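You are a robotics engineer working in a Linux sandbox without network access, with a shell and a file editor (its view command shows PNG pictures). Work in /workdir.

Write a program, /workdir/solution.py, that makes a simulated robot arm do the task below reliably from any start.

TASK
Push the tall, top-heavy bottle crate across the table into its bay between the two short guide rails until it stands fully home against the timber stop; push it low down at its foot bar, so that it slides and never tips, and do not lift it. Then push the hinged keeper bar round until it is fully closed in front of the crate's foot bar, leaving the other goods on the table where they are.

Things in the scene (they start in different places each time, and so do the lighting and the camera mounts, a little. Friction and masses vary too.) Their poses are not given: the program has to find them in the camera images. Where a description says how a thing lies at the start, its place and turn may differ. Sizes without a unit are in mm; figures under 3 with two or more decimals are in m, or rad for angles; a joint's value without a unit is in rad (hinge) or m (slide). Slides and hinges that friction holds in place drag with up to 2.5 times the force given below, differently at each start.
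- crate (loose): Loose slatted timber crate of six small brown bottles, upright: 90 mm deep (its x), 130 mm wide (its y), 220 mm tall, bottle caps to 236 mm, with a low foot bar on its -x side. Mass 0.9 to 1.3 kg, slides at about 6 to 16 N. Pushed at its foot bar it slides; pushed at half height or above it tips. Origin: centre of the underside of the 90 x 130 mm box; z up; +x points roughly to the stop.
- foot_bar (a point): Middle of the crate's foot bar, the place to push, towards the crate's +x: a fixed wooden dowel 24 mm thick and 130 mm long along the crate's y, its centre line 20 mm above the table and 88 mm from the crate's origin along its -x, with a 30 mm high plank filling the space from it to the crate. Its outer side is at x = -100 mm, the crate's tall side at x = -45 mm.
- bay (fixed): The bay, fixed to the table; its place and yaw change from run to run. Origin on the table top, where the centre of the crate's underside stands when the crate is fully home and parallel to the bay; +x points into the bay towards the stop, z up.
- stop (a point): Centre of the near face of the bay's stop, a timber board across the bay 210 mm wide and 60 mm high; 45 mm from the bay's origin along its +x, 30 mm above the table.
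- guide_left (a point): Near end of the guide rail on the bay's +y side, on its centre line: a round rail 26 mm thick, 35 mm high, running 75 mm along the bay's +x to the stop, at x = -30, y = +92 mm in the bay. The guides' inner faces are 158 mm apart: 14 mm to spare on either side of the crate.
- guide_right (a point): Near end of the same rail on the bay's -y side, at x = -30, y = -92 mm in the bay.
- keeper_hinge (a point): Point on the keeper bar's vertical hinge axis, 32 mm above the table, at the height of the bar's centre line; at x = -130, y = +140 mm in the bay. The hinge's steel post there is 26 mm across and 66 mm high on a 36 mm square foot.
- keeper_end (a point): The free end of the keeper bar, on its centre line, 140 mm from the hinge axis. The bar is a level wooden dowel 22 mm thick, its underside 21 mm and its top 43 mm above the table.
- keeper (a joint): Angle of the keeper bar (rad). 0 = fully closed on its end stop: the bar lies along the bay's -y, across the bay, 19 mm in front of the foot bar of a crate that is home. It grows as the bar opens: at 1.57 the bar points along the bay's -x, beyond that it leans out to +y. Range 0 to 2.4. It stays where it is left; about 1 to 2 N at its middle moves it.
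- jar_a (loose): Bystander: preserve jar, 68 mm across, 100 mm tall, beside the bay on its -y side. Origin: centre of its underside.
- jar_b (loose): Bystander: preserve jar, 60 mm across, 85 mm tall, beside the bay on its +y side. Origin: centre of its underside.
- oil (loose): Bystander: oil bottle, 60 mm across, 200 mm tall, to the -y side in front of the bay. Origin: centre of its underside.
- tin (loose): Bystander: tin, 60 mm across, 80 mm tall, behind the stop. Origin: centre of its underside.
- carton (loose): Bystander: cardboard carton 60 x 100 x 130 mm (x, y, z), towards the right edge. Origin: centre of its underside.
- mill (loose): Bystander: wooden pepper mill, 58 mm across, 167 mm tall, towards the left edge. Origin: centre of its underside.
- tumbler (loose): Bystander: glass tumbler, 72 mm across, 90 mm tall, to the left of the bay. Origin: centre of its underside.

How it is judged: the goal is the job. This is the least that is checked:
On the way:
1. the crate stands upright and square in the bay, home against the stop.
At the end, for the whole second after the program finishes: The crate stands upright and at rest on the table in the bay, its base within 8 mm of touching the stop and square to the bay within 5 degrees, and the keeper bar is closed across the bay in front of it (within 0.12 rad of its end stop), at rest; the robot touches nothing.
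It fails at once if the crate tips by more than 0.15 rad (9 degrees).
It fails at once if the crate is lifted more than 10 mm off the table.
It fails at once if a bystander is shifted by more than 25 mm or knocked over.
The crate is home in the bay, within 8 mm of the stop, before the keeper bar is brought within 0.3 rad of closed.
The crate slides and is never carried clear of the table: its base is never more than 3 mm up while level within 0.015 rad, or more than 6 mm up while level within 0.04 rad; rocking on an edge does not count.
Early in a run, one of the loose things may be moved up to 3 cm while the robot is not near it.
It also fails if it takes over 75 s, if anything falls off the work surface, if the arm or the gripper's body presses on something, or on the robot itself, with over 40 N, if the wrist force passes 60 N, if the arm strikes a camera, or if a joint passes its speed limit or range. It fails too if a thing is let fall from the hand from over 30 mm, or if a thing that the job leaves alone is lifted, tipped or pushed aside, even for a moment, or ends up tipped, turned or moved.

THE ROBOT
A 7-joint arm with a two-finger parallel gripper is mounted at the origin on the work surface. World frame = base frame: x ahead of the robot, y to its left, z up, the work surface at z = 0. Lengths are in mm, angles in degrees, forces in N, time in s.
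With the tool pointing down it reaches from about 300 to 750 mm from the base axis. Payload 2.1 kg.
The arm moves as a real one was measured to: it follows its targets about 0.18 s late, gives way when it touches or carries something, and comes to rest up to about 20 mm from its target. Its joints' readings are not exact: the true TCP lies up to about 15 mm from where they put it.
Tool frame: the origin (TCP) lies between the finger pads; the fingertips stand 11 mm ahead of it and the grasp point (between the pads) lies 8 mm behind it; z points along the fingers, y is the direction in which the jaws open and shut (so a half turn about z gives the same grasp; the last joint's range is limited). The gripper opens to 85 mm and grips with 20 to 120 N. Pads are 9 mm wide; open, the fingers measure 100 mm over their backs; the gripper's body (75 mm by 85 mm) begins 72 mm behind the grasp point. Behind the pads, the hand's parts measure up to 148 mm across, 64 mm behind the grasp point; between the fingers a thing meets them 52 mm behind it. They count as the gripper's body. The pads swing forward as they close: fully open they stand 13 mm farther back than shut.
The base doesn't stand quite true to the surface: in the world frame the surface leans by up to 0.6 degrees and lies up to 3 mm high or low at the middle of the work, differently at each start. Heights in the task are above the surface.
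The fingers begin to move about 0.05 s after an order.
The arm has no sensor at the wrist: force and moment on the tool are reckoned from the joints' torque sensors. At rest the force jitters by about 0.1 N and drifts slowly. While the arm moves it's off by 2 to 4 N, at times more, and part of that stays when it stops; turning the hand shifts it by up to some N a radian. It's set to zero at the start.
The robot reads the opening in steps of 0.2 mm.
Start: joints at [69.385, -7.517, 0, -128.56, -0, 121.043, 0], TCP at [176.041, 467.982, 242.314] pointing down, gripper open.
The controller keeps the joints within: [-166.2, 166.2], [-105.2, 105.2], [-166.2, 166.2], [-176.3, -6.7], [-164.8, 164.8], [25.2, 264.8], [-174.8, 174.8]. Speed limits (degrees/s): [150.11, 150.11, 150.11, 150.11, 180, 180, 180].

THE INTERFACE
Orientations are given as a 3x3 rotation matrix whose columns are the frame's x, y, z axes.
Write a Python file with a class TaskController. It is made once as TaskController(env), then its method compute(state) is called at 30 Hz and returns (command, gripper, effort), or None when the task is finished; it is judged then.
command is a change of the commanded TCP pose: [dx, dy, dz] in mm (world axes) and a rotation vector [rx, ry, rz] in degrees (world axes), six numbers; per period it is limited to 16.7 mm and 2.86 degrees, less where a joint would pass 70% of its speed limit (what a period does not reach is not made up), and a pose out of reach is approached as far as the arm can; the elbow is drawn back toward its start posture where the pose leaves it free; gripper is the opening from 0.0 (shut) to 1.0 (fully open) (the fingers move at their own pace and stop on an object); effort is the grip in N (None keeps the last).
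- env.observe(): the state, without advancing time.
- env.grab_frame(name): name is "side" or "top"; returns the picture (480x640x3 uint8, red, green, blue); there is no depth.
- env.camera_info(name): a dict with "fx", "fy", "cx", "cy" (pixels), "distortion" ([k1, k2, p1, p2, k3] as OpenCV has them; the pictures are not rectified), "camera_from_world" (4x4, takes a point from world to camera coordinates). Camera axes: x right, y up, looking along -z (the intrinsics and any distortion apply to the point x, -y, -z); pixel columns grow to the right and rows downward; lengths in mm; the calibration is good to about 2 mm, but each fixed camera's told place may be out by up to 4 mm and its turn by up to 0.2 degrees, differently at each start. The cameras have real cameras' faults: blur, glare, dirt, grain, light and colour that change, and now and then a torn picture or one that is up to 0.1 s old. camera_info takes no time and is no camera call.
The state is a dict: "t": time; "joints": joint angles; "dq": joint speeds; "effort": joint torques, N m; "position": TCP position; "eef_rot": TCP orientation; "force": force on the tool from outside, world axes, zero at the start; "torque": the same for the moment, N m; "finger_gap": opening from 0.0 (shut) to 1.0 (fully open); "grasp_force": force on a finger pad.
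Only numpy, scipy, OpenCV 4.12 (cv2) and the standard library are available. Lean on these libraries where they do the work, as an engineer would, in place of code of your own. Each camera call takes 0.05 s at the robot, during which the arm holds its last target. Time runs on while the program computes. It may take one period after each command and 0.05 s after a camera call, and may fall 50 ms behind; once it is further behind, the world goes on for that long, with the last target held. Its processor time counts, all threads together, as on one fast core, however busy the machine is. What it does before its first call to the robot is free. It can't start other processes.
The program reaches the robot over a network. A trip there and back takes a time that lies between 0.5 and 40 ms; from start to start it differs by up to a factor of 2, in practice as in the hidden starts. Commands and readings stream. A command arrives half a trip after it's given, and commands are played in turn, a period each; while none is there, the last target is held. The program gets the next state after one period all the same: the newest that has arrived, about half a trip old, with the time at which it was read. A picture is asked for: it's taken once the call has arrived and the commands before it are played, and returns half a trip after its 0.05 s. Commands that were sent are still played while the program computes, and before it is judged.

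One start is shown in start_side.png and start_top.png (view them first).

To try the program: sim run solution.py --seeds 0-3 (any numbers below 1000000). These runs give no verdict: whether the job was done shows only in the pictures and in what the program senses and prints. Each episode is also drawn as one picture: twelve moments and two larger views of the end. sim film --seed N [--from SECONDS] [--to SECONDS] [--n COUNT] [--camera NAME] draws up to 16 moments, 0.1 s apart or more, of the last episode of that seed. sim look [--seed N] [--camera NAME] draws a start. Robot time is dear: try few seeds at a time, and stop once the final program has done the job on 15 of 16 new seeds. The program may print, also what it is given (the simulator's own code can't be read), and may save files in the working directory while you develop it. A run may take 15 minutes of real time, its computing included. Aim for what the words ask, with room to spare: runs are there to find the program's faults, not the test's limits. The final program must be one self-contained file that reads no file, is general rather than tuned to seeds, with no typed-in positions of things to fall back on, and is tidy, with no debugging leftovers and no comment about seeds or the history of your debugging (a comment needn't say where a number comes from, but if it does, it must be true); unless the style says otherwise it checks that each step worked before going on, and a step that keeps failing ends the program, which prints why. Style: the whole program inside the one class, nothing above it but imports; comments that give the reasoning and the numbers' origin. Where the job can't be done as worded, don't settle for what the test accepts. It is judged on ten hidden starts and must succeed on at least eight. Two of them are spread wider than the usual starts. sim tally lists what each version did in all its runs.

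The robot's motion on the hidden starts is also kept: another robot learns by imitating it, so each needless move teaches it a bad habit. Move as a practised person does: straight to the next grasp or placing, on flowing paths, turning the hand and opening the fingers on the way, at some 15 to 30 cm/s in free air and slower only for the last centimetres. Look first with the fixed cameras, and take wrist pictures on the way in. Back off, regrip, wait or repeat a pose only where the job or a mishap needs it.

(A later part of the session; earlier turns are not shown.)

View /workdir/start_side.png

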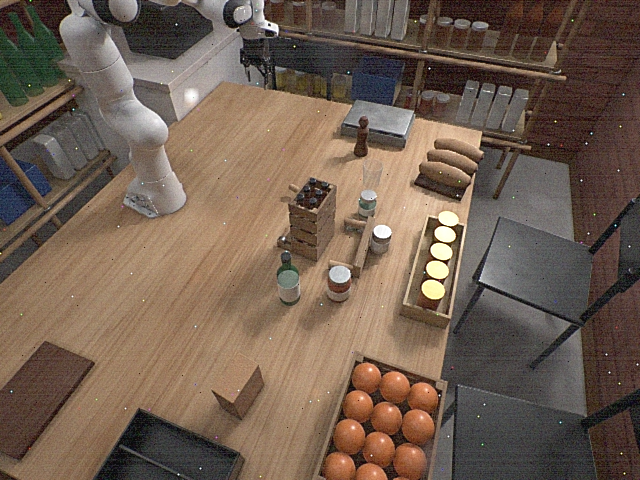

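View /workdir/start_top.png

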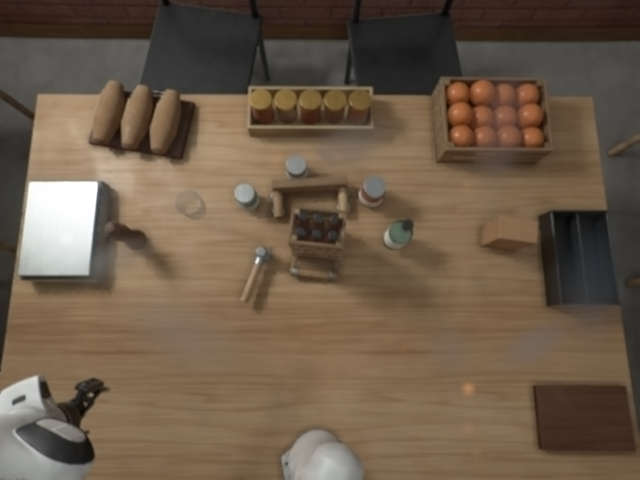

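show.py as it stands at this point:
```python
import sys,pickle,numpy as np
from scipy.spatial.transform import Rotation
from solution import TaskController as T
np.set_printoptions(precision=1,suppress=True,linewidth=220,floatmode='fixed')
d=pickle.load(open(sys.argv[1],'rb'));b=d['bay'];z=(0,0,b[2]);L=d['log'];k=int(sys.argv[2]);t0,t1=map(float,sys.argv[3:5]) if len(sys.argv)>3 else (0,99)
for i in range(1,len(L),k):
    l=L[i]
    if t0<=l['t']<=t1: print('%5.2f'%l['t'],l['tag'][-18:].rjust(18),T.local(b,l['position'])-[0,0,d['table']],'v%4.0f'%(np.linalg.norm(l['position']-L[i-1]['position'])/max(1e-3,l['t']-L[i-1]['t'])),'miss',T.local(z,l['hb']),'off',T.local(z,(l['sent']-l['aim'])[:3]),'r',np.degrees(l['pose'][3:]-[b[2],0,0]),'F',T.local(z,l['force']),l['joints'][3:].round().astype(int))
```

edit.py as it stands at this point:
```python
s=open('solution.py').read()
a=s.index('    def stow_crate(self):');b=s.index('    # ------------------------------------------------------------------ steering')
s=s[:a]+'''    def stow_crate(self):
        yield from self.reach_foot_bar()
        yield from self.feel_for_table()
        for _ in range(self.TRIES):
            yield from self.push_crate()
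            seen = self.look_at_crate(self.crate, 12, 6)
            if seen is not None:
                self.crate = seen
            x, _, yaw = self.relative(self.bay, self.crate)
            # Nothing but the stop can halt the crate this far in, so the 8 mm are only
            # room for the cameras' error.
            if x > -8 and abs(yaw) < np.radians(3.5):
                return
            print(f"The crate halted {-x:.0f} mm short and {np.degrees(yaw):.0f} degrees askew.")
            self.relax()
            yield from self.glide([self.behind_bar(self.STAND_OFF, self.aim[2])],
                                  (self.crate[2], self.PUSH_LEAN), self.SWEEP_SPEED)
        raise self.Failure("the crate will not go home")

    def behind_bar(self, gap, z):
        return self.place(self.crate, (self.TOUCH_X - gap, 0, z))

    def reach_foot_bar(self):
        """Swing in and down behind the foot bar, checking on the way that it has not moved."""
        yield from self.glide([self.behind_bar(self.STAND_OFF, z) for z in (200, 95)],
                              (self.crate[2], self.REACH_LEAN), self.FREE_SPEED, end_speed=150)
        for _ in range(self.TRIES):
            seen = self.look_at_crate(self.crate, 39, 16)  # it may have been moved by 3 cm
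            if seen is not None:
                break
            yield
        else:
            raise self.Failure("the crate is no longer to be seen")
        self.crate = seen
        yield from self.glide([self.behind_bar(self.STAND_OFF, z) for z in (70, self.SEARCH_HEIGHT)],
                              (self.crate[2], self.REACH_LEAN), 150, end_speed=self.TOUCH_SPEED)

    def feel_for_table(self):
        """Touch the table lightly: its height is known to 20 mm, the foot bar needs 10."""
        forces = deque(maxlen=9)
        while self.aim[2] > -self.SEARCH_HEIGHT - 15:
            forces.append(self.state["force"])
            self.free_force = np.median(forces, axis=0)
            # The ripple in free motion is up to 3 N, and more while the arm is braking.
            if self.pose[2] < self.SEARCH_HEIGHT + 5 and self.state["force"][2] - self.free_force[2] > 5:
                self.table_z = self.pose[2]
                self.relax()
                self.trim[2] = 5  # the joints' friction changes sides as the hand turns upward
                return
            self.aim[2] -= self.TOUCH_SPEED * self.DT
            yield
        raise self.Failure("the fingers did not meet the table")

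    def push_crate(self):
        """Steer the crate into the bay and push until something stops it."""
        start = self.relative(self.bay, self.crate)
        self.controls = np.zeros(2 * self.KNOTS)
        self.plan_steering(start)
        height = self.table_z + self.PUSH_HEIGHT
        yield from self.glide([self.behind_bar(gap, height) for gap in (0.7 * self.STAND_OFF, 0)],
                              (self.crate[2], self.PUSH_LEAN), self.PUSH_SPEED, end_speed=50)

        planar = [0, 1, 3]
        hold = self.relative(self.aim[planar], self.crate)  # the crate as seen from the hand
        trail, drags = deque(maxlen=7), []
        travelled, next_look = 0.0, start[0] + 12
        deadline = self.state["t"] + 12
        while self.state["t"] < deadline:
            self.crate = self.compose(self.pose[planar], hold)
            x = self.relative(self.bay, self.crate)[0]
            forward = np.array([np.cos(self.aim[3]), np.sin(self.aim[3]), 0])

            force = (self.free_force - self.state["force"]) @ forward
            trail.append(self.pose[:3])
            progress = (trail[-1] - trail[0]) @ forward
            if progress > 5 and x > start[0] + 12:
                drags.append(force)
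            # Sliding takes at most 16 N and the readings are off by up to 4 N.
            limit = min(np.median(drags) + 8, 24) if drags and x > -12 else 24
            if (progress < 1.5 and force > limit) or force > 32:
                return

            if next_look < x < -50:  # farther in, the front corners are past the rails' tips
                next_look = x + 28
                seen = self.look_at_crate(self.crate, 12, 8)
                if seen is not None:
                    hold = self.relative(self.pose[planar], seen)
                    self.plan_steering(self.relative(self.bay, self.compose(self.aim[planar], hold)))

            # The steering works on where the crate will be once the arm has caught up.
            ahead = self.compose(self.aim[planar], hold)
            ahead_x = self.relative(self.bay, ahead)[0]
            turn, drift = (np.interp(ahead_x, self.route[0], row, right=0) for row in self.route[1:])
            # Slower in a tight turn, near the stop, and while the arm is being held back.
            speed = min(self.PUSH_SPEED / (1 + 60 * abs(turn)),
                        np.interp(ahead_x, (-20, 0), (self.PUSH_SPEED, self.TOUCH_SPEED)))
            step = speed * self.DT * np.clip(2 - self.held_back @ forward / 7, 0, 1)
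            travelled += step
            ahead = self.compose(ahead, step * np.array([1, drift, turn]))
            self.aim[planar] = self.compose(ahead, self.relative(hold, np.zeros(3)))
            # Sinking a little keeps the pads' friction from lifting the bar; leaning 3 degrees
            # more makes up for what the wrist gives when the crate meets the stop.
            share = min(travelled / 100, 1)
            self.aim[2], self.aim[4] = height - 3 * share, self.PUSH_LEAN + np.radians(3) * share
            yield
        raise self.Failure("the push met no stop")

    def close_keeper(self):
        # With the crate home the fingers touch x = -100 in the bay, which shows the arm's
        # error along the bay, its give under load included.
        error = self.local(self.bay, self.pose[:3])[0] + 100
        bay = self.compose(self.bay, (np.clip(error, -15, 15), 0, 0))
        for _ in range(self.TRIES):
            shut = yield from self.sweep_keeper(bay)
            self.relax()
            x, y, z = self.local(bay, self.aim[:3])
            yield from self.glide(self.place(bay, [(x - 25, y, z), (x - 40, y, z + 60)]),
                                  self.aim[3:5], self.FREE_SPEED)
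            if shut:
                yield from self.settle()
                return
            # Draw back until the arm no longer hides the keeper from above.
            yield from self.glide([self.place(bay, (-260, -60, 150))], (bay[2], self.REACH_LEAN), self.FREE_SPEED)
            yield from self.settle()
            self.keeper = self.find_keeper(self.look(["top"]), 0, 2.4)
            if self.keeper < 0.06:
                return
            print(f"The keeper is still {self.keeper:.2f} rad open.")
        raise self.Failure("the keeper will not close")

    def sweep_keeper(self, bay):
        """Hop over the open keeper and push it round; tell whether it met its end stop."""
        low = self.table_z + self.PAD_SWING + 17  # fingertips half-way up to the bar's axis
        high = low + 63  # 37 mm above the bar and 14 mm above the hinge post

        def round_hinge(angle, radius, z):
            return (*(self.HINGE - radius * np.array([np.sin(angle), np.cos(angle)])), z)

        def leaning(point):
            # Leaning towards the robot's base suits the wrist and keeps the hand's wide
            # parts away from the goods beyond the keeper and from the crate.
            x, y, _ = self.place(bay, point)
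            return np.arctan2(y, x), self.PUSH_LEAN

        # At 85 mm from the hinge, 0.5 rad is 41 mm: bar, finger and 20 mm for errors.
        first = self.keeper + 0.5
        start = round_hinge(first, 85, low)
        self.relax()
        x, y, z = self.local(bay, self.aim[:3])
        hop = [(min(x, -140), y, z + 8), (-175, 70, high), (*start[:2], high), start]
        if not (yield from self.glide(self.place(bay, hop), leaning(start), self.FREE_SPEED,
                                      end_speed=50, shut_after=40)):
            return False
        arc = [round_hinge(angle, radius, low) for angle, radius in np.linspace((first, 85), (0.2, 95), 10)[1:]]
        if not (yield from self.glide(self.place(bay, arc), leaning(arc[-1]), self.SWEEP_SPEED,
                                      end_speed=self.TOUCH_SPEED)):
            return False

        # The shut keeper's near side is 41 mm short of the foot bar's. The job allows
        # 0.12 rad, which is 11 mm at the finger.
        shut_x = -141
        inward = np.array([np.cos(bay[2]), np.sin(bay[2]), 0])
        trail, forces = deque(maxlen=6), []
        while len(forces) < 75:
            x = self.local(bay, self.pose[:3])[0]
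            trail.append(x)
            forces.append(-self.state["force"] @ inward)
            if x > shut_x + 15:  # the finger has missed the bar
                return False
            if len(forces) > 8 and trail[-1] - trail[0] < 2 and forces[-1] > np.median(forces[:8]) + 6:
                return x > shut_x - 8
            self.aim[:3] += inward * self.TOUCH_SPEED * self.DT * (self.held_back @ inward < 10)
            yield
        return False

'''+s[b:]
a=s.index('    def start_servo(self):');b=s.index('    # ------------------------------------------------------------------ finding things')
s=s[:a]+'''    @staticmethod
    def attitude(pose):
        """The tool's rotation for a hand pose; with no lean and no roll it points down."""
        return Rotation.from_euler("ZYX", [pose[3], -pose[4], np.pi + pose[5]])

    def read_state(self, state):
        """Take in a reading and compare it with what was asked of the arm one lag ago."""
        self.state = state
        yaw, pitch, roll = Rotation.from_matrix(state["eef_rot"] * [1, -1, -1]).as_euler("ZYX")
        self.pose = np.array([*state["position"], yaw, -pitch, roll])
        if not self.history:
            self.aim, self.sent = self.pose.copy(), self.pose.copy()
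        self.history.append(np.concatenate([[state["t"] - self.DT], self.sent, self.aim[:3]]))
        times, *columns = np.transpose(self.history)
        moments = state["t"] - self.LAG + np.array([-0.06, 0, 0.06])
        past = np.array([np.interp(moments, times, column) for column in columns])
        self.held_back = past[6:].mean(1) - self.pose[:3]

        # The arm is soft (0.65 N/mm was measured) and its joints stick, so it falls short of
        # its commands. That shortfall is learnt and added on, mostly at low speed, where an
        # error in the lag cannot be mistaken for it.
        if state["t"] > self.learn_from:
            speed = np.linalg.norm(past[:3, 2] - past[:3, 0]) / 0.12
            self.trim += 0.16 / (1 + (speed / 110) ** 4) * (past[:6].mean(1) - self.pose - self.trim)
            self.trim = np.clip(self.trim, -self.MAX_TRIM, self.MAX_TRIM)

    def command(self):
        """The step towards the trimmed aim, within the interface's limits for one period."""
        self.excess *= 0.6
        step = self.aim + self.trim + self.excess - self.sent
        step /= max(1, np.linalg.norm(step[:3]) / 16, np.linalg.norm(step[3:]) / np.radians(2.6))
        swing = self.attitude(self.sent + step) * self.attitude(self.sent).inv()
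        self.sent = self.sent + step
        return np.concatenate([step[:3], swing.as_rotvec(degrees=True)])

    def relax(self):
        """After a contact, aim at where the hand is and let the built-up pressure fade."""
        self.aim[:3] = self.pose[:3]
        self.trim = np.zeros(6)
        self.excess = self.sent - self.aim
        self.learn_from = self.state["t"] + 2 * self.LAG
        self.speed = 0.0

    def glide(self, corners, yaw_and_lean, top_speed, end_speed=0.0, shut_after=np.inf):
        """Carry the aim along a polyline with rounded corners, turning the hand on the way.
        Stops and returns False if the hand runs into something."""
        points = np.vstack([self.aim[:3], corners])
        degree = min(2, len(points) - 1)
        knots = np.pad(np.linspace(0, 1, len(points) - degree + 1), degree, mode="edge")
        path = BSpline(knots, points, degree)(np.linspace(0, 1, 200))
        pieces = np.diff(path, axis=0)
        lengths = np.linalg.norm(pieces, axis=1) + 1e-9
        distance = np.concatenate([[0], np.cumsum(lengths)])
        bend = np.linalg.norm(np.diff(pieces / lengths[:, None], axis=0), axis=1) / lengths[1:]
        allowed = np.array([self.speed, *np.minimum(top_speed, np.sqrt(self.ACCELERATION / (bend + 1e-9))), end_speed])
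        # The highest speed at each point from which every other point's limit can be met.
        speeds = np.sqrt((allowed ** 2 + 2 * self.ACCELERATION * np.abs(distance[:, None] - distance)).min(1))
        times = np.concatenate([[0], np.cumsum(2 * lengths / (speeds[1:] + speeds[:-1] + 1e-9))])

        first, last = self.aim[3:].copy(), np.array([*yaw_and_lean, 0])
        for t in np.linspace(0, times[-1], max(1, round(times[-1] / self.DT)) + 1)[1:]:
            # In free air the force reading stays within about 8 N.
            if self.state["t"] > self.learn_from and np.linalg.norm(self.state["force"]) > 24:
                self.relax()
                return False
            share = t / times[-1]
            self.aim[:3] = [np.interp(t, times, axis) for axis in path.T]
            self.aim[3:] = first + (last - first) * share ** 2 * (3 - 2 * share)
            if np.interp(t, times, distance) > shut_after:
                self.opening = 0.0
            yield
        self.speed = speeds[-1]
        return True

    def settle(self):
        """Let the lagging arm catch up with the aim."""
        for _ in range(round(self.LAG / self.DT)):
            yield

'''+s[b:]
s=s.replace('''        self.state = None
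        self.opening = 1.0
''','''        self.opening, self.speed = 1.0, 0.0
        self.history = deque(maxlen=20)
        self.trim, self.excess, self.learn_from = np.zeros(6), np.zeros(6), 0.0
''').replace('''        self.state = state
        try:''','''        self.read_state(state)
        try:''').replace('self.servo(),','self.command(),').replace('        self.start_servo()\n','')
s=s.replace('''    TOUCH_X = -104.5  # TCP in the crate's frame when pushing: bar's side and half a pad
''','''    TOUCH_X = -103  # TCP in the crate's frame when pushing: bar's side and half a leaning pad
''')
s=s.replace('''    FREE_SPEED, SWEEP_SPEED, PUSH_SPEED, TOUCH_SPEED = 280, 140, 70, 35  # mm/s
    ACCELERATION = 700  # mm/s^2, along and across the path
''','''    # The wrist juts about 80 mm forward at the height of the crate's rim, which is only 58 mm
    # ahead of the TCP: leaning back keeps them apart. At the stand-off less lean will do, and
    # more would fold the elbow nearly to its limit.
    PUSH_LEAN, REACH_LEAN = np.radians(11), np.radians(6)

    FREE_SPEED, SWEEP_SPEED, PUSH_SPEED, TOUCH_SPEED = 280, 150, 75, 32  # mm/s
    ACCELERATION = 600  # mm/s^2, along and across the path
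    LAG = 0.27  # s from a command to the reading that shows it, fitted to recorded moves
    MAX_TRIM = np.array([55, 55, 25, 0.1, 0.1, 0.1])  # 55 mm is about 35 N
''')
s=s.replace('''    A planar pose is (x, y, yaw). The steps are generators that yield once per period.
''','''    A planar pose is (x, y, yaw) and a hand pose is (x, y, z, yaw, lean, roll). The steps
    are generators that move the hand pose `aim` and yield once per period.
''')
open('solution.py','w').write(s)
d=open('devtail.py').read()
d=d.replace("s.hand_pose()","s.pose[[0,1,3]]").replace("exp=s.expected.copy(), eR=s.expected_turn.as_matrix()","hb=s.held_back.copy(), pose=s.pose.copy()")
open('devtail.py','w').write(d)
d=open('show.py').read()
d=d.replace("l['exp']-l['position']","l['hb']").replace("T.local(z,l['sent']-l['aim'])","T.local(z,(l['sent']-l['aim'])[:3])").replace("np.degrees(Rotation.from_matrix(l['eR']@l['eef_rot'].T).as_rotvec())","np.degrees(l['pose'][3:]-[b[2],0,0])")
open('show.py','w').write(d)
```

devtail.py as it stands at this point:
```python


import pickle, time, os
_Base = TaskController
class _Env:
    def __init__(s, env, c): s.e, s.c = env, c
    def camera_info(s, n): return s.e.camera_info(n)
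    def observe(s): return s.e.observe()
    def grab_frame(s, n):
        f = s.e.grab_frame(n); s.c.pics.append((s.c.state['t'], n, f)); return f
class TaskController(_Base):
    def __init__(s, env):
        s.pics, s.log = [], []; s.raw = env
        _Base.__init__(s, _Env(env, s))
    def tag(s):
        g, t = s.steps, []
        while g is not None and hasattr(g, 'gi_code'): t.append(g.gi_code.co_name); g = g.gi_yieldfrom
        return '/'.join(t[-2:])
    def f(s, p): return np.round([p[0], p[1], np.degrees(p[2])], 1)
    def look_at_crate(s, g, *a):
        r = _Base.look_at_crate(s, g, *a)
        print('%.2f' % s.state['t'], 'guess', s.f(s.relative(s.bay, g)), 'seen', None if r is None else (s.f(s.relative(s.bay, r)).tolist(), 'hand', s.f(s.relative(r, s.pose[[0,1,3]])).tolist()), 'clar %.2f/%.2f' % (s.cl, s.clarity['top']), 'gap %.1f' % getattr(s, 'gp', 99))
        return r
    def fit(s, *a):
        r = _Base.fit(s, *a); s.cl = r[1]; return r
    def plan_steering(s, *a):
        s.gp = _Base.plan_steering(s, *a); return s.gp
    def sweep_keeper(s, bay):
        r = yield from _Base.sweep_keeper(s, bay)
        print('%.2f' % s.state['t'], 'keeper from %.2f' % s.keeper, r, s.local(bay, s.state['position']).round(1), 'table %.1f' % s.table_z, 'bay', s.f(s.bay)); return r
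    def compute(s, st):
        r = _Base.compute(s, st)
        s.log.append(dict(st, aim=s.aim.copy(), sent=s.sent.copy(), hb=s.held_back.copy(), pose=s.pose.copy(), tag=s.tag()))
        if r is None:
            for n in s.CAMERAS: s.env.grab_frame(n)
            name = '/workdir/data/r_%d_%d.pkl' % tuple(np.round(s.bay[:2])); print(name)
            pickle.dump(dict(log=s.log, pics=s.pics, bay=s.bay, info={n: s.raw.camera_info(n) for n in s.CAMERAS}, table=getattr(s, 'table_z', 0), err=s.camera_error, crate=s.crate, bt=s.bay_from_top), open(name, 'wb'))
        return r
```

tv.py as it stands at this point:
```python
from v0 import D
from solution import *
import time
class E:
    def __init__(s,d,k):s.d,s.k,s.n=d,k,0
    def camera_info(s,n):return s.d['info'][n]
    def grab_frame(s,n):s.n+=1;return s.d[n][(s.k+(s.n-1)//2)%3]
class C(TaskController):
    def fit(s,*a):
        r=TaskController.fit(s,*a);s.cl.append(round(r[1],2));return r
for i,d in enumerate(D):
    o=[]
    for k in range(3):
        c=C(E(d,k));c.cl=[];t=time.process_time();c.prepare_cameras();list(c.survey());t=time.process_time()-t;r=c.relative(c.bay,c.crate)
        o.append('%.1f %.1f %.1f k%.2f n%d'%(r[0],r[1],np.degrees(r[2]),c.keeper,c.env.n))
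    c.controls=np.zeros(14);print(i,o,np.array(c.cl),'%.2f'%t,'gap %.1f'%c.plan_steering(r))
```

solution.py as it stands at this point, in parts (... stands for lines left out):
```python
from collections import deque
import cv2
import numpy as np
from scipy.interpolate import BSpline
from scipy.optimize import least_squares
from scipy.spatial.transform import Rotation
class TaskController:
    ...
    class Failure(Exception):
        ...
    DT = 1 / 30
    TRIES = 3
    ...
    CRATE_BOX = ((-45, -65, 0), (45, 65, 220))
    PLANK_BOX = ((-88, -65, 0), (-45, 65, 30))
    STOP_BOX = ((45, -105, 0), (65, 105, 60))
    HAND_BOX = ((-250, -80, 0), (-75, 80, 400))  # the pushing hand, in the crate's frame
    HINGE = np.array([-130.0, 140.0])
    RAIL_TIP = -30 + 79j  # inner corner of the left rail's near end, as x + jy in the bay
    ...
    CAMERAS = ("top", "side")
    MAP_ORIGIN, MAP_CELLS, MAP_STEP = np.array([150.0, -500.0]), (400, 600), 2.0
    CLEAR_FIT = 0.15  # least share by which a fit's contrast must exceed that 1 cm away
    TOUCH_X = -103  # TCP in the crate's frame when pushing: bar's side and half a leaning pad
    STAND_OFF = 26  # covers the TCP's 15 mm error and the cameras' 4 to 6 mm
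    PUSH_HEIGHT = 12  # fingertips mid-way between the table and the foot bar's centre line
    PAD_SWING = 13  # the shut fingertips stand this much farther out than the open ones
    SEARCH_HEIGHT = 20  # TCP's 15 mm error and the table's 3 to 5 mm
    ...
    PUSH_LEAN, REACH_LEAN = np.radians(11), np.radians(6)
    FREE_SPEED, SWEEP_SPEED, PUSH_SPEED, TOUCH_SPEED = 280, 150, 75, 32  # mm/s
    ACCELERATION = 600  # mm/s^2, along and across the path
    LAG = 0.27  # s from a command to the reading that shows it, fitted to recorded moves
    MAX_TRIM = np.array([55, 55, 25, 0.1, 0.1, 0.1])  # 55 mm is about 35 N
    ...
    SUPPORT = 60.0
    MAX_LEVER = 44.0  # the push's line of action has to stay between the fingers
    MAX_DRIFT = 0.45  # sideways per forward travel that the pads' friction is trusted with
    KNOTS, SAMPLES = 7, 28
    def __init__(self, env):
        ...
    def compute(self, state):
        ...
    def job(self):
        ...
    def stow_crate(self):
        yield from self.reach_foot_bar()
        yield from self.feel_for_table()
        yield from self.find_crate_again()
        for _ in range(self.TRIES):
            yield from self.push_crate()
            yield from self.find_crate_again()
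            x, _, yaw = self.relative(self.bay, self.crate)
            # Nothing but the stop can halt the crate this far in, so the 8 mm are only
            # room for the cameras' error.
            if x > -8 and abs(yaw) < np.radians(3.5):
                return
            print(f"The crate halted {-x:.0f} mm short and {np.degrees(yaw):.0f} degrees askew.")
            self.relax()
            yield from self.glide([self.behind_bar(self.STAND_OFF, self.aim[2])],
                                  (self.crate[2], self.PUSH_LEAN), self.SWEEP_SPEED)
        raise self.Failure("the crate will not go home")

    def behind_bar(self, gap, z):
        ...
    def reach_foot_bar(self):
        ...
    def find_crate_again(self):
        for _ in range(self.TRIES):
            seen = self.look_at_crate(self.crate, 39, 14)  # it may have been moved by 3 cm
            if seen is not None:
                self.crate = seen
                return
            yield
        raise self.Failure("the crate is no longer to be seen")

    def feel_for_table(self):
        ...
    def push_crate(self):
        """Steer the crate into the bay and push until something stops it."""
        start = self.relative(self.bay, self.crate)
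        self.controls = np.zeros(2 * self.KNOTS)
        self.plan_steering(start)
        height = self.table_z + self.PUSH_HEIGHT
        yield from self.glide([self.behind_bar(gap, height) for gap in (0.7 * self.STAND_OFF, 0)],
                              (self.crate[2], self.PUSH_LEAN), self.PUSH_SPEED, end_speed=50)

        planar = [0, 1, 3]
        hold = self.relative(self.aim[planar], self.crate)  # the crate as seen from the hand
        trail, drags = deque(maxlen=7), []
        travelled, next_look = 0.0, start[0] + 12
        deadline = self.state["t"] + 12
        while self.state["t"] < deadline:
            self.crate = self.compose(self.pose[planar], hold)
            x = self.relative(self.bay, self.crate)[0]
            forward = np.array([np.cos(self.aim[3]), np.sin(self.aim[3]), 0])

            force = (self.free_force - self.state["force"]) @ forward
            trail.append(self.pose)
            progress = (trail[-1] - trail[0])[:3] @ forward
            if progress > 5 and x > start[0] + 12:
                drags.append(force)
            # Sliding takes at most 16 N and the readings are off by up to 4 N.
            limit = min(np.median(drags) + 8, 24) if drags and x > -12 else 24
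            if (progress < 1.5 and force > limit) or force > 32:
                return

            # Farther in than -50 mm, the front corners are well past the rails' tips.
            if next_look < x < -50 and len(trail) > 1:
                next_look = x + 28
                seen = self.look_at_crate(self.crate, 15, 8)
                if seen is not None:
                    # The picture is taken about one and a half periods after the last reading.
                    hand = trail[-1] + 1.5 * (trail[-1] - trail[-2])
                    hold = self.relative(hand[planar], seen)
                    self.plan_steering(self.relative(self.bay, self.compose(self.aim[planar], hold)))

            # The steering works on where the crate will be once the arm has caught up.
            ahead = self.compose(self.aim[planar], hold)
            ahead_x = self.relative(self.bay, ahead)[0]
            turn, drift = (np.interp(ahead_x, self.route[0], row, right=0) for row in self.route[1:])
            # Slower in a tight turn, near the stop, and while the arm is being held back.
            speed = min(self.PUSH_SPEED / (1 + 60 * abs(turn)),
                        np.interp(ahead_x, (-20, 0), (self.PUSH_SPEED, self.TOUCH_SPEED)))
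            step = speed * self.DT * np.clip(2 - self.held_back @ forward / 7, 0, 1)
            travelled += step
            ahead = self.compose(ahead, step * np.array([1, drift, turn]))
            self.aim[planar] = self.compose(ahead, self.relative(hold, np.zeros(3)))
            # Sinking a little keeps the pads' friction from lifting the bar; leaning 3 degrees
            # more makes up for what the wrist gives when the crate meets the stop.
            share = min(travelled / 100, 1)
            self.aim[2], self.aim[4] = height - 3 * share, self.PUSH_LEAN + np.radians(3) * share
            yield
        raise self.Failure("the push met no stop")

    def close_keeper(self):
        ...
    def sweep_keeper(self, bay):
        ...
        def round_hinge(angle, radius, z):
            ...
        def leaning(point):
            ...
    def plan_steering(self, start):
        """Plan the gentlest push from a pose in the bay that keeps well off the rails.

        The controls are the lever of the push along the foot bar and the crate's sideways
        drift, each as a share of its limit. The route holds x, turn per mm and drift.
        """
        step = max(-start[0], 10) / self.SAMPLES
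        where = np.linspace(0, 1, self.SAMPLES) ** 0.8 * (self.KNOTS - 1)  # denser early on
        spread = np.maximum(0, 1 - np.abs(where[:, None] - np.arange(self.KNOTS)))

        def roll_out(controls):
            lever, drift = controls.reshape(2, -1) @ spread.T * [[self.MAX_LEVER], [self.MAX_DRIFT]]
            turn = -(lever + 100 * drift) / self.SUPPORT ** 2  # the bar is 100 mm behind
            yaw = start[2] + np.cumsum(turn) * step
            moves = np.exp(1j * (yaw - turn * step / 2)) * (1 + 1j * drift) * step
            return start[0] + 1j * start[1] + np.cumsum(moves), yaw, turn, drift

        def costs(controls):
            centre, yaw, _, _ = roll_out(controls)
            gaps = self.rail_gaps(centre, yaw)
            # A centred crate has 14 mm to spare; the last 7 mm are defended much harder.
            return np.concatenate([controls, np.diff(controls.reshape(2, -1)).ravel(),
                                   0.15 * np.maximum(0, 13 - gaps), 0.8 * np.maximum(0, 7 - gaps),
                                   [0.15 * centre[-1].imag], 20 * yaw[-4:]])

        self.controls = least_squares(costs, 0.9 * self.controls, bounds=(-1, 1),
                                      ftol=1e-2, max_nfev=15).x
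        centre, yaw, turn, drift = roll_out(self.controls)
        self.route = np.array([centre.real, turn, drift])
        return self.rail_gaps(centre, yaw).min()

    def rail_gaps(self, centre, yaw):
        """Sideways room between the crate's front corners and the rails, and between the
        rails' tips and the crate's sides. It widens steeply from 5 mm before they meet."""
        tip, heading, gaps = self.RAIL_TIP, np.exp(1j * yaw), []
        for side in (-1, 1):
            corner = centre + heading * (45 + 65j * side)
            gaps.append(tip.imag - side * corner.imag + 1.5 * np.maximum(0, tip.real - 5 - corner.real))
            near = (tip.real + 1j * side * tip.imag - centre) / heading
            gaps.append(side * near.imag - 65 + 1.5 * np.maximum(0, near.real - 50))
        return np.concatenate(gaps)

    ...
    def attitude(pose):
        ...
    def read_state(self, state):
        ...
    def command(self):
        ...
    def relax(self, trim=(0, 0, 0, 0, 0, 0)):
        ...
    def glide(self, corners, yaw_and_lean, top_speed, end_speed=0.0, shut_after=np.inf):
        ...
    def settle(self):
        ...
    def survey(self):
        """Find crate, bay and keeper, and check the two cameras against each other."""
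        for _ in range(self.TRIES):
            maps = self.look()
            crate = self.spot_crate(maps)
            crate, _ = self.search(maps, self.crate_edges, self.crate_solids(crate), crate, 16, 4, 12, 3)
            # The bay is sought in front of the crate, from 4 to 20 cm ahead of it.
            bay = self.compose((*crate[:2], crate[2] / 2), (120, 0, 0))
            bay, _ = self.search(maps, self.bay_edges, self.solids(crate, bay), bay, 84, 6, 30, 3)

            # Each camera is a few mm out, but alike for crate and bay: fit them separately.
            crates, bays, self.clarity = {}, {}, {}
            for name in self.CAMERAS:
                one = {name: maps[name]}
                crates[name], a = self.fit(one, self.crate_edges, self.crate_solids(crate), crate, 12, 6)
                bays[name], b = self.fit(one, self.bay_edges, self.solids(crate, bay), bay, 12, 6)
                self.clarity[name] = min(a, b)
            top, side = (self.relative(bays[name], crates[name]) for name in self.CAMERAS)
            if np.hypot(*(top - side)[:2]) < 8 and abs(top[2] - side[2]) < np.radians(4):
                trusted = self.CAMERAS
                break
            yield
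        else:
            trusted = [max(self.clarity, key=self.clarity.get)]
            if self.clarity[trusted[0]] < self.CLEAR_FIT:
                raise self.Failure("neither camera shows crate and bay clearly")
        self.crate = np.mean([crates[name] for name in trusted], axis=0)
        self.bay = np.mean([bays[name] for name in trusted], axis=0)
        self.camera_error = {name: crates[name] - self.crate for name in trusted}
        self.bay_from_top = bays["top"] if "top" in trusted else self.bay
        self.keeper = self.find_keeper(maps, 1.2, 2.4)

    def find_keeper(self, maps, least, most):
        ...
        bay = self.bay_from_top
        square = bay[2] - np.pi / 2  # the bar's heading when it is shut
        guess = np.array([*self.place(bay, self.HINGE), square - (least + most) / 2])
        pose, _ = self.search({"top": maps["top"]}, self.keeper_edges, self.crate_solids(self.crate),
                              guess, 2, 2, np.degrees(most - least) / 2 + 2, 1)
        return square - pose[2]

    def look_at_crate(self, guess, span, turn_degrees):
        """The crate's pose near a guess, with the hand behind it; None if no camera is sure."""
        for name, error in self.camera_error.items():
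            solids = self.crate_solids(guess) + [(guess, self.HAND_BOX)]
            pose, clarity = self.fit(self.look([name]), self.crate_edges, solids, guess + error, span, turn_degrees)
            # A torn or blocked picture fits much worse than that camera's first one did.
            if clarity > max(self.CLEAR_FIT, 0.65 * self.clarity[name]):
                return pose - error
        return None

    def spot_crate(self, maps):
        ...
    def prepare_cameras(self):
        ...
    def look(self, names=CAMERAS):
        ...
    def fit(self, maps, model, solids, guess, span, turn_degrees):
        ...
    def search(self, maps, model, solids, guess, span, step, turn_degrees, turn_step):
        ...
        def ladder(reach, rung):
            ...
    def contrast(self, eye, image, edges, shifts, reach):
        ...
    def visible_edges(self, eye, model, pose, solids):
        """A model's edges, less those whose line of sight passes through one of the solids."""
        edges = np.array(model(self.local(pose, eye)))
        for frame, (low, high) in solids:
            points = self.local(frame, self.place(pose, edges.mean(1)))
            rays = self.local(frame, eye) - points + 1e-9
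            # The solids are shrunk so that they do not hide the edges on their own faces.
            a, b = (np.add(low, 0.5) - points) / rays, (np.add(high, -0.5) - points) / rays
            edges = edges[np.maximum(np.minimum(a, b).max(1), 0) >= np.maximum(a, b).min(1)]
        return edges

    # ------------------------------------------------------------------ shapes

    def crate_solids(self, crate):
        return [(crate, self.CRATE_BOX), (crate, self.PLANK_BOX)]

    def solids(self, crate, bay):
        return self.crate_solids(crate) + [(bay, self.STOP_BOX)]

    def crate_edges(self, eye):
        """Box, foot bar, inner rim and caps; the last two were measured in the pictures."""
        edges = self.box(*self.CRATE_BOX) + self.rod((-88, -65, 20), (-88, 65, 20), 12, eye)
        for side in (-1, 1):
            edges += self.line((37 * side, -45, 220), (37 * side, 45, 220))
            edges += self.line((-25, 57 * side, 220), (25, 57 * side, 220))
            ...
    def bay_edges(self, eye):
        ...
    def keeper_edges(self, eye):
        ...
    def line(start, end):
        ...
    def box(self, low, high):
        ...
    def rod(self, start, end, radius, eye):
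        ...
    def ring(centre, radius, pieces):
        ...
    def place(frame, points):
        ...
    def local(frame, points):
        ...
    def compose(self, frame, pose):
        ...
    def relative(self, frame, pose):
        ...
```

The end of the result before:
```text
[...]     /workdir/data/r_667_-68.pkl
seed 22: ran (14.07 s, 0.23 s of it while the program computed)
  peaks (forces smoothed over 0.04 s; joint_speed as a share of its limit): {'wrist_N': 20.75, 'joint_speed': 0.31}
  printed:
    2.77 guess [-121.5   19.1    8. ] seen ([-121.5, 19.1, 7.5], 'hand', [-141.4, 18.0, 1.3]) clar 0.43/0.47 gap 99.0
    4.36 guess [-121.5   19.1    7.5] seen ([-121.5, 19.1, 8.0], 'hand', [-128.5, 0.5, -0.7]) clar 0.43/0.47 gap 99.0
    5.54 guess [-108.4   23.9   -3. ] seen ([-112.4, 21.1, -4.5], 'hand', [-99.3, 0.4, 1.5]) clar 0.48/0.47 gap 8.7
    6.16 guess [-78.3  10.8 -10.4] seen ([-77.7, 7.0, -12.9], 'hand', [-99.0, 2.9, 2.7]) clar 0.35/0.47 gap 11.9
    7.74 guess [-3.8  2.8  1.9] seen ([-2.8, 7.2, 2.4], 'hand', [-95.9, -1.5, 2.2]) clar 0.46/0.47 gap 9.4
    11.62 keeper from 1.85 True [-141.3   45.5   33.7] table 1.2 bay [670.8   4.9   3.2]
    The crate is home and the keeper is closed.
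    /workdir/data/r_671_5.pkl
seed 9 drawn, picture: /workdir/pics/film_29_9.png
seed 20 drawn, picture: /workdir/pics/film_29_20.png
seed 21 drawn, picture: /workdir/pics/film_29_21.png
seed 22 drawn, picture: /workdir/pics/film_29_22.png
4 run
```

```bash
cd /workdir; python3 show.py data/r_671_5.pkl 3 5 8.2; python3 - <<'E'
s=open('solution.py').read()
def rep(a,b):
    global s
    assert s.count(a)==1,(a,s.count(a)); s=s.replace(a,b)
rep('''    def crate_solids(self, crate):
        return [(crate, self.CRATE_BOX), (crate, self.PLANK_BOX)]

    def solids(self, crate, bay):
        return self.crate_solids(crate) + [(bay, self.STOP_BOX)]

''','''    def crate_solids(self, crate=None):
        return [(crate, self.CRATE_BOX), (crate, self.PLANK_BOX)]

''')
rep("self.search(maps, self.crate_edges, self.crate_solids(crate), crate","self.search(maps, self.crate_edges, self.crate_solids(), crate")
rep("self.fit(one, self.crate_edges, self.crate_solids(crate), crate","self.fit(one, self.crate_edges, self.crate_solids(), crate")
rep("            bay, _ = self.search(maps, self.bay_edges, self.solids(crate, bay), bay","            solids = self.crate_solids(crate) + [(None, self.STOP_BOX)]\n            bay, _ = self.search(maps, self.bay_edges, solids, bay")
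rep("self.solids(crate, bay), bay, 12","solids, bay, 12")
rep("self.crate_solids(guess) + [(guess, self.HAND_BOX)]","self.crate_solids() + [(None, self.HAND_BOX)]")
rep('''less those whose line of sight passes through one of the solids."""''','''less those whose line of sight passes through one of the solids.
        A solid is (frame, box); with no frame it moves with the model."""''')
rep('''        for frame, (low, high) in solids:
''','''        for frame, (low, high) in solids:
            frame = pose if frame is None else frame
''')
open('solution.py','w').write(s)
E
OMP_NUM_THREADS=1 python3 tv.py
```

```text
 5.08 w_crate/push_crate [-225.6    3.7   10.9] v  59 miss [-2.6  0.5  0.7] off [ 5.3 -2.9  3.9] r [ 7.3 10.0 -0.1] F [-0.4  1.0 -0.4] [-155   21  174  -29]
 5.17 w_crate/push_crate [-221.5    5.1   13.0] v  48 miss [-1.2  2.2 -1.0] off [ 5.4 -2.4  3.4] r [ 6.2 10.5 -0.1] F [-0.3  1.5 -0.4] [-155   21  175  -27]
 5.28 w_crate/push_crate [-219.4   10.2   14.0] v  65 miss [ 0.5  2.9 -2.2] off [ 5.6 -1.6  2.9] r [ 3.9 10.8  0.2] F [-1.5 -1.6 -1.2] [-155   21  175  -24]
 5.38 w_crate/push_crate [-216.9   17.5   15.0] v  82 miss [ 2.1  1.3 -3.3] off [ 6.1 -1.4  2.1] r [ 1.3 11.0  0.3] F [-1.5 -0.1  1.2] [-155   19  175  -18]
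 5.47 w_crate/push_crate [-213.8   25.0   15.5] v  79 miss [ 3.6 -1.4 -3.9] off [ 7.0 -1.9  1.2] r [-1.3 11.3  0.3] F [-2.0 -0.2  0.9] [-155   17  176  -13]
 5.66 w_crate/push_crate [-205.6   35.0   15.4] v  69 miss [ 4.9 -4.8 -4.1] off [ 8.2 -3.1  0.3] r [-5.9 11.6  0.4] F [-2.3  1.0  3.0] [-154   14  176   -4]
 5.76 w_crate/push_crate [-200.7   37.7   14.9] v  48 miss [ 5.0 -5.3 -3.8] off [ 9.5 -4.6 -0.8] r [-7.4 11.8  0.4] F [-2.8  1.6  3.6] [-153   13  176   -1]
 5.86 w_crate/push_crate [-195.9   38.3   14.9] v  52 miss [ 3.7 -5.1 -3.8] off [10.4 -5.8 -1.6] r [-8.5 12.0  0.4] F [-4.3  1.6  2.4] [-152   13  176    0]
 5.96 w_crate/push_crate [-189.5   37.1   14.9] v  73 miss [ 2.0 -3.9 -4.0] off [10.5 -6.4 -2.4] r [-9.5 12.4  0.4] F [-3.8  3.9  2.3] [-151   13  176    2]
 6.06 w_crate/push_crate [-181.6   35.0   14.7] v  84 miss [ 1.1 -2.5 -4.0] off [10.6 -6.7 -3.1] r [-10.1  12.7   0.3] F [-4.6  1.9  2.7] [-150   13  176    3]
 6.16 w_crate/push_crate [-173.6   32.0   14.2] v  88 miss [ 0.1 -1.3 -3.7] off [10.6 -6.9 -3.8] r [-10.2  13.1   0.1] F [-4.1  3.2  3.6] [-149   12  176    3]
 6.34 w_crate/push_crate [-160.8   25.1   12.6] v  68 miss [-1.3  0.3 -2.4] off [10.1 -6.8 -4.5] r [-10.3  13.6  -0.1] F [-1.7  3.4  3.3] [-147   12  176    3]
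 6.44 w_crate/push_crate [-157.3   22.3   10.8] v  42 miss [-1.5  0.5 -0.8] off [ 9.8 -6.6 -4.7] r [-9.7 13.6 -0.1] F [-2.8  2.9  4.6] [-146   11  176    2]
 6.54 w_crate/push_crate [-155.3   18.1    8.8] v  59 miss [-1.4  1.2  1.1] off [ 9.5 -6.4 -4.2] r [-7.5 13.4 -0.2] F [-3.0  2.4  2.6] [-146   11  176   -1]
 6.64 w_crate/push_crate [-152.3   11.2    7.8] v  82 miss [-1.1  2.8  2.0] off [ 9.3 -5.7 -3.6] r [-4.8 13.4 -0.2] F [-2.4  1.6  1.9] [-145   11  176   -6]
 6.74 w_crate/push_crate [-148.1    4.4    7.9] v  77 miss [-1.0  4.5  1.8] off [ 9.1 -4.5 -3.2] r [-2.2 13.6 -0.3] F [-2.0  2.8  0.8] [-144   11  176  -10]
 6.84 w_crate/push_crate [-143.7   -0.6    7.9] v  61 miss [-0.5  5.5  1.7] off [ 9.0 -3.2 -2.9] r [-0.1 13.7 -0.3] F [-1.2  0.4  0.6] [-144   11  176  -13]
 6.94 w_crate/push_crate [-138.9   -3.2    7.9] v  54 miss [0.5 5.4 1.4] off [ 9.2 -2.0 -2.6] r [ 1.4 13.8 -0.3] F [-3.8  1.2  1.6] [-143   11  175  -15]
 7.04 w_crate/push_crate [-133.2   -4.1    8.0] v  60 miss [1.3 4.7 1.2] off [ 9.5 -1.1 -2.4] r [ 2.4 13.9 -0.3] F [-2.9  1.9  0.8] [-142   11  175  -16]
 7.14 w_crate/push_crate [-126.6   -3.6    8.1] v  70 miss [1.6 3.3 0.9] off [ 9.9 -0.5 -2.2] r [ 3.2 13.9 -0.2] F [-4.6 -0.1  0.8] [-140   11  174  -16]
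 7.24 w_crate/push_crate [-119.2   -2.0    8.2] v  78 miss [1.4 1.6 0.8] off [10.2 -0.3 -2.1] r [ 3.6 13.9 -0.1] F [-3.8 -0.5  0.0] [-139   10  173  -16]
 7.34 w_crate/push_crate [-111.5   -0.3    8.3] v  77 miss [0.9 0.0 0.7] off [10.3 -0.4 -1.9] r [ 4.0 13.9 -0.1] F [-3.5  0.3  0.5] [-138   10  173  -16]
 7.44 w_crate/push_crate [-104.7    0.9    8.2] v  66 miss [ 0.2 -0.9  0.8] off [10.3 -0.7 -1.8] r [ 4.3 14.0 -0.1] F [-3.8  0.7 -0.5] [-136   10  172  -16]
 7.54 w_crate/push_crate [-99.1   1.5   8.2] v  51 miss [-0.5 -1.3  0.8] off [10.1 -1.0 -1.6] r [ 4.6 14.1 -0.1] F [-4.5 -0.4  0.4] [-135    9  172  -16]
 7.64 w_crate/push_crate [-98.6   1.7   8.1] v   2 miss [ 2.9 -1.3  0.9] off [10.9 -1.3 -1.3] r [ 4.6 13.6  0.1] F [-11.3   1.2   6.4] [-135    9  171  -16]
 7.74 sweep_keeper/glide [-98.6   1.6   8.2] v   2 miss [ 6.3 -1.2  0.8] off [15.6 -1.5 -0.2] r [ 4.6 13.3  0.2] F [-12.0   1.9   5.5] [-135    9  170  -16]
 7.92 sweep_keeper/glide [-98.6   1.5   8.4] v   1 miss [11.8 -0.9  0.6] off [ 3.4 -0.3 -0.1] r [ 4.7 12.9  0.3] F [-13.7   2.0   6.0] [-134    9  170  -16]
 8.03 sweep_keeper/glide [-99.1   1.6   8.2] v   6 miss [ 7.9 -0.5  0.6] off [ 0.7 -0.1 -0.0] r [ 4.7 12.8  0.3] F [-8.7  2.2  6.4] [-134    9  170  -16]
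 8.12 sweep_keeper/glide [-99.8   1.7   7.9] v  12 miss [ 0.4 -0.1  1.0] off [ 0.2 -0.0 -0.0] r [ 4.7 13.1  0.2] F [-1.5  1.3  0.5] [-135    9  170  -16]
0 ['-126.1 -1.9 -2.3 k2.10 n2', '-126.1 -1.9 -2.3 k2.10 n2', '-126.0 -1.5 -2.3 k2.08 n2'] [0.51 0.41 0.42 0.24] 0.34 gap 12.8
1 ['-106.7 16.3 4.5 k2.06 n2', '-106.7 16.3 4.5 k2.06 n2', '-106.7 16.3 4.5 k2.06 n2'] [0.48 0.46 0.51 0.42] 0.33 gap 6.8
2 ['-116.6 6.0 -10.2 k1.97 n2', '-116.7 6.4 -10.2 k1.97 n2', '-116.3 6.4 -10.0 k1.97 n2'] [0.35 0.49 0.53 0.45] 0.34 gap 12.6
3 ['-137.7 -4.4 -8.0 k2.15 n2', '-138.1 -4.8 -8.0 k2.18 n2', '-138.1 -4.8 -8.0 k2.18 n2'] [0.4  0.53 0.5  0.52] 0.30 gap 12.1
4 ['-115.3 -4.1 -7.5 k2.10 n2', '-115.4 -3.7 -7.5 k2.11 n2', '-115.3 -4.6 -7.2 k2.11 n2'] [0.43 0.47 0.5  0.43] 0.24 gap 11.7
5 ['-138.9 -5.4 -10.8 k1.92 n2', '-138.9 -5.4 -10.8 k1.92 n2', '-138.9 -5.4 -10.8 k1.92 n2'] [0.33 0.49 0.44 0.45] 0.23 gap 11.9
6 ['-101.4 4.8 -4.8 k2.13 n2', '-101.1 4.8 -4.8 k2.13 n2', '-101.4 4.8 -4.8 k2.13 n2'] [0.32 0.48 0.5  0.53] 0.34 gap 13.6
7 ['-104.8 -5.6 -2.8 k1.89 n2', '-104.8 -5.6 -2.8 k1.90 n2', '-104.8 -5.6 -2.8 k1.90 n2'] [0.48 0.51 0.36 0.61] 0.34 gap 11.6
8 ['-110.8 16.0 9.5 k1.85 n2', '-110.7 16.8 9.0 k1.87 n2', '-111.0 16.9 9.5 k1.87 n2'] [0.33 0.43 0.44 0.6 ] 0.31 gap 5.3
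9 ['-129.1 12.7 7.3 k2.08 n2', '-129.2 11.9 7.5 k2.06 n2', '-129.1 12.7 7.3 k2.08 n2'] [0.35 0.5  0.41 0.47] 0.31 gap 11.1
10 ['-134.2 16.3 -8.5 k2.31 n2', '-134.6 16.3 -8.5 k2.29 n2', '-134.2 16.3 -8.2 k2.29 n2'] [0.4  0.49 0.5  0.44] 0.20 gap 12.9
11 ['-118.8 -14.3 7.8 k2.10 n2', '-118.8 -14.3 7.8 k2.10 n2', '-118.8 -14.3 7.8 k2.10 n2'] [0.5  0.49 0.52 0.37] 0.20 gap 12.7
12 ['-127.1 -11.1 -9.5 k2.22 n2', '-127.9 -10.6 -9.8 k2.24 n2', '-127.5 -10.7 -9.5 k2.22 n2'] [0.37 0.37 0.36 0.43] 0.21 gap 11.1
13 ['-137.3 18.3 -12.0 k2.24 n2', '-137.4 17.7 -11.5 k2.24 n2', '-136.8 17.6 -11.7 k2.24 n2'] [0.44 0.48 0.5  0.34] 0.22 gap 13.0
14 ['-117.7 -17.9 -3.8 k2.04 n2', '-117.7 -17.4 -4.0 k2.04 n2', '-117.7 -17.4 -4.0 k2.04 n2'] [0.47 0.41 0.43 0.38] 0.26 gap 10.1
15 ['-115.7 3.4 4.8 k2.03 n2', '-115.7 3.4 4.8 k2.03 n2', '-115.7 3.4 4.8 k2.03 n2'] [0.5  0.43 0.46 0.61] 0.29 gap 12.2
```

```bash
cd /workdir; python3 - <<'E'
s=open('solution.py').read()
def rep(a,b):
    global s
    assert s.count(a)==1,(a,s.count(a)); s=s.replace(a,b)
rep('''            ahead_x = self.relative(self.bay, ahead)[0]
            turn, drift = (np.interp(ahead_x, self.route[0], row, right=0) for row in self.route[1:])
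''','''            ahead_x, _, ahead_yaw = self.relative(self.bay, ahead)
            yaw, turn, drift = (np.interp(ahead_x, self.route[0], row, right=0) for row in self.route[1:])
            turn += (yaw - ahead_yaw) / 15  # back onto the planned heading within about 15 mm
''')
rep("The route holds x, turn per mm and drift.","The route holds x, yaw, turn per mm and drift.")
rep('''        self.route = np.array([centre.real, turn, drift])
''','''        self.route = np.array([[start[0], *centre.real[:-1]], [start[2], *yaw[:-1]], turn, drift])
''')
rep('''            centre, yaw, _, _ = roll_out(controls)
''','''            centre, yaw, turn, _ = roll_out(controls)
''')
rep('''            return np.concatenate([controls, np.diff(controls.reshape(2, -1)).ravel(),
                                   0.15 * np.maximum(0, 13 - gaps), 0.8 * np.maximum(0, 7 - gaps),
                                   [0.15 * centre[-1].imag], 20 * yaw[-4:]])''','''            return np.concatenate([controls, np.diff(controls.reshape(2, -1)).ravel(), 50 * turn,
                                   0.2 * np.maximum(0, 11 - gaps), 0.9 * np.maximum(0, 7 - gaps),
                                   [0.1 * centre[-1].imag], 30 * yaw[-4:]])''')
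rep('''        rails' tips and the crate's sides. It widens steeply from 5 mm before they meet."""''','''        rails' tips and the crate's sides. It widens steeply from 5 mm before they meet.
        A corner would catch on a rail but a side only rubs, so the sides are granted 4 mm."""''')
rep("side * near.imag - 65 + 1.5","side * near.imag - 65 + 4 + 1.5")
rep("        return self.rail_gaps(centre, yaw).min()\n","")
rep('''        for _ in range(self.TRIES):
            seen = self.look_at_crate(self.crate, 39, 14)  # it may have been moved by 3 cm
''','''        for strictness in np.linspace(1, 0.5, self.TRIES):
            seen = self.look_at_crate(39, 14, strictness)  # it may have been moved by 3 cm
''')
rep("self.look_at_crate(self.crate, 15, 8)","self.look_at_crate(15, 8)")
rep('''    def look_at_crate(self, guess, span, turn_degrees):
        """The crate's pose near a guess, with the hand behind it; None if no camera is sure."""
        for name, error in self.camera_error.items():
            solids = self.crate_solids() + [(None, self.HAND_BOX)]
            pose, clarity = self.fit(self.look([name]), self.crate_edges, solids, guess + error, span, turn_degrees)
''','''    def look_at_crate(self, span, turn_degrees, strictness=1.0):
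        """The crate's pose near the last known one; None if no camera is sure of it."""
        solids = self.crate_solids() + [(None, self.HAND_BOX)]
        for name, error in self.camera_error.items():
            pose, clarity = self.fit(self.look([name]), self.crate_edges, solids, self.crate + error,
                                     span, turn_degrees)
''')
rep("0.65 * self.clarity[name]","0.65 * strictness * self.clarity[name]")
rep("np.radians(3.5)","np.radians(3)")
open('solution.py','w').write(s)
d=open('devtail.py').read().replace("def look_at_crate(s, g, *a):\n        r = _Base.look_at_crate(s, g, *a)","def look_at_crate(s, *a):\n        g = s.crate; r = _Base.look_at_crate(s, *a)").replace("s.gp = _Base.plan_steering(s, *a); return s.gp","""_Base.plan_steering(s, *a); x, yaw, turn, drift = s.route
        y = a[0][1] + np.r_[0, np.cumsum(np.diff(x) * np.tan(yaw + np.arctan(drift))[:-1])]; s.gp = s.rail_gaps(x + 1j * y, yaw).min()""")
open('devtail.py','w').write(d)
E
sed -i "s/,'gap %.1f'%c.plan_steering(r)//" tv.py; cat solution.py devtail.py > dev.py; python3 - <<'E'
from dev import *
c=TaskController(None)
for p in [(-110,16.3,9),(-107,16,4),(-116,9,-11),(-129,14,8),(-121.5,19,8),(-115,21,-9.5),(-125,-16,11),(-118,-16,-4),(-100,20,12),(-120,30,0),(-138,-3,-8),(-125,-3,-3),(-78,7,-13),(-5,3,4)]:
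    c.controls=np.zeros(14);c.plan_steering(np.array([p[0],p[1],np.radians(p[2])]));y=np.degrees(c.route[1]);print(p,'gap %.1f'%c.gp,y[::3].round(1),c.route[3][::4].round(2))
E
```

```text
(-110, 16.3, 9) gap 4.7 [ 9.  -0.  -4.  -7.4 -7.4 -5.7 -3.7 -1.9 -0.5  0.1] [ 0.21 -0.23 -0.21 -0.16 -0.1  -0.06 -0.03]
(-107, 16, 4) gap 6.7 [ 4.   0.  -2.7 -4.4 -4.3 -3.4 -2.2 -1.2 -0.3  0. ] [-0.18 -0.25 -0.18 -0.12 -0.07 -0.05 -0.03]
(-116, 9, -11) gap 10.8 [-11.   -9.5  -8.   -6.5  -5.   -3.6  -2.2  -1.1  -0.3   0. ] [-0.03 -0.03 -0.02 -0.02 -0.01 -0.    0.01]
(-129, 14, 8) gap 8.4 [ 8.   2.2 -2.6 -5.4 -5.9 -5.  -3.4 -1.8 -0.4  0.1] [-0.02 -0.08 -0.12 -0.11 -0.08 -0.06 -0.03]
(-121.5, 19, 8) gap 6.9 [ 8.   1.4 -3.  -5.6 -5.9 -4.9 -3.3 -1.7 -0.4  0.1] [-0.08 -0.21 -0.24 -0.15 -0.1  -0.06 -0.03]
(-115, 21, -9.5) gap 9.7 [ -9.5 -10.1  -9.9  -9.   -7.5  -5.7  -3.8  -2.   -0.5   0.1] [-0.09 -0.12 -0.1  -0.08 -0.07 -0.06 -0.04]
(-125, -16, 11) gap 12.4 [11.  10.   8.8  7.4  6.   4.6  3.   1.6  0.4 -0. ] [0.03 0.04 0.04 0.04 0.05 0.04 0.03]
(-118, -16, -4) gap 7.9 [-4.   1.2  5.1  7.   6.6  5.2  3.4  1.8  0.5 -0.1] [0.05 0.11 0.12 0.1  0.08 0.06 0.03]
(-100, 20, 12) gap -5.4 [ 12.    2.5  -2.5 -15.1 -19.1 -16.8 -11.4  -6.   -1.6   0.2] [ 0.45 -0.14  0.21 -0.43 -0.32 -0.21 -0.09]
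(-120, 30, 0) gap 5.1 [  0.   -9.5 -12.6 -15.  -13.5 -10.   -6.4  -3.2  -0.8   0.1] [ 0.23 -0.29 -0.27 -0.19 -0.12 -0.08 -0.03]
(-138, -3, -8) gap 9.8 [-8.  -4.9 -2.   0.1  1.3  1.6  1.2  0.7  0.2 -0. ] [-0.02  0.01  0.03  0.04  0.04  0.04  0.03]
(-125, -3, -3) gap 10.6 [-3.  -1.9 -0.9 -0.1  0.3  0.5  0.5  0.3  0.1 -0. ] [-0.    0.01  0.02  0.02  0.03  0.03  0.03]
(-78, 7, -13) gap 10.6 [-13.  -11.   -9.   -7.1  -5.5  -4.   -2.6  -1.4  -0.4   0. ] [-0.03 -0.03 -0.02 -0.02 -0.03 -0.02 -0.  ]
(-5, 3, 4) gap 8.0 [4.  3.5 3.  2.6 2.1 1.7 1.4 1.1 0.8 0.6] [-0.   -0.01 -0.01 -0.    0.01  0.02  0.02]
```

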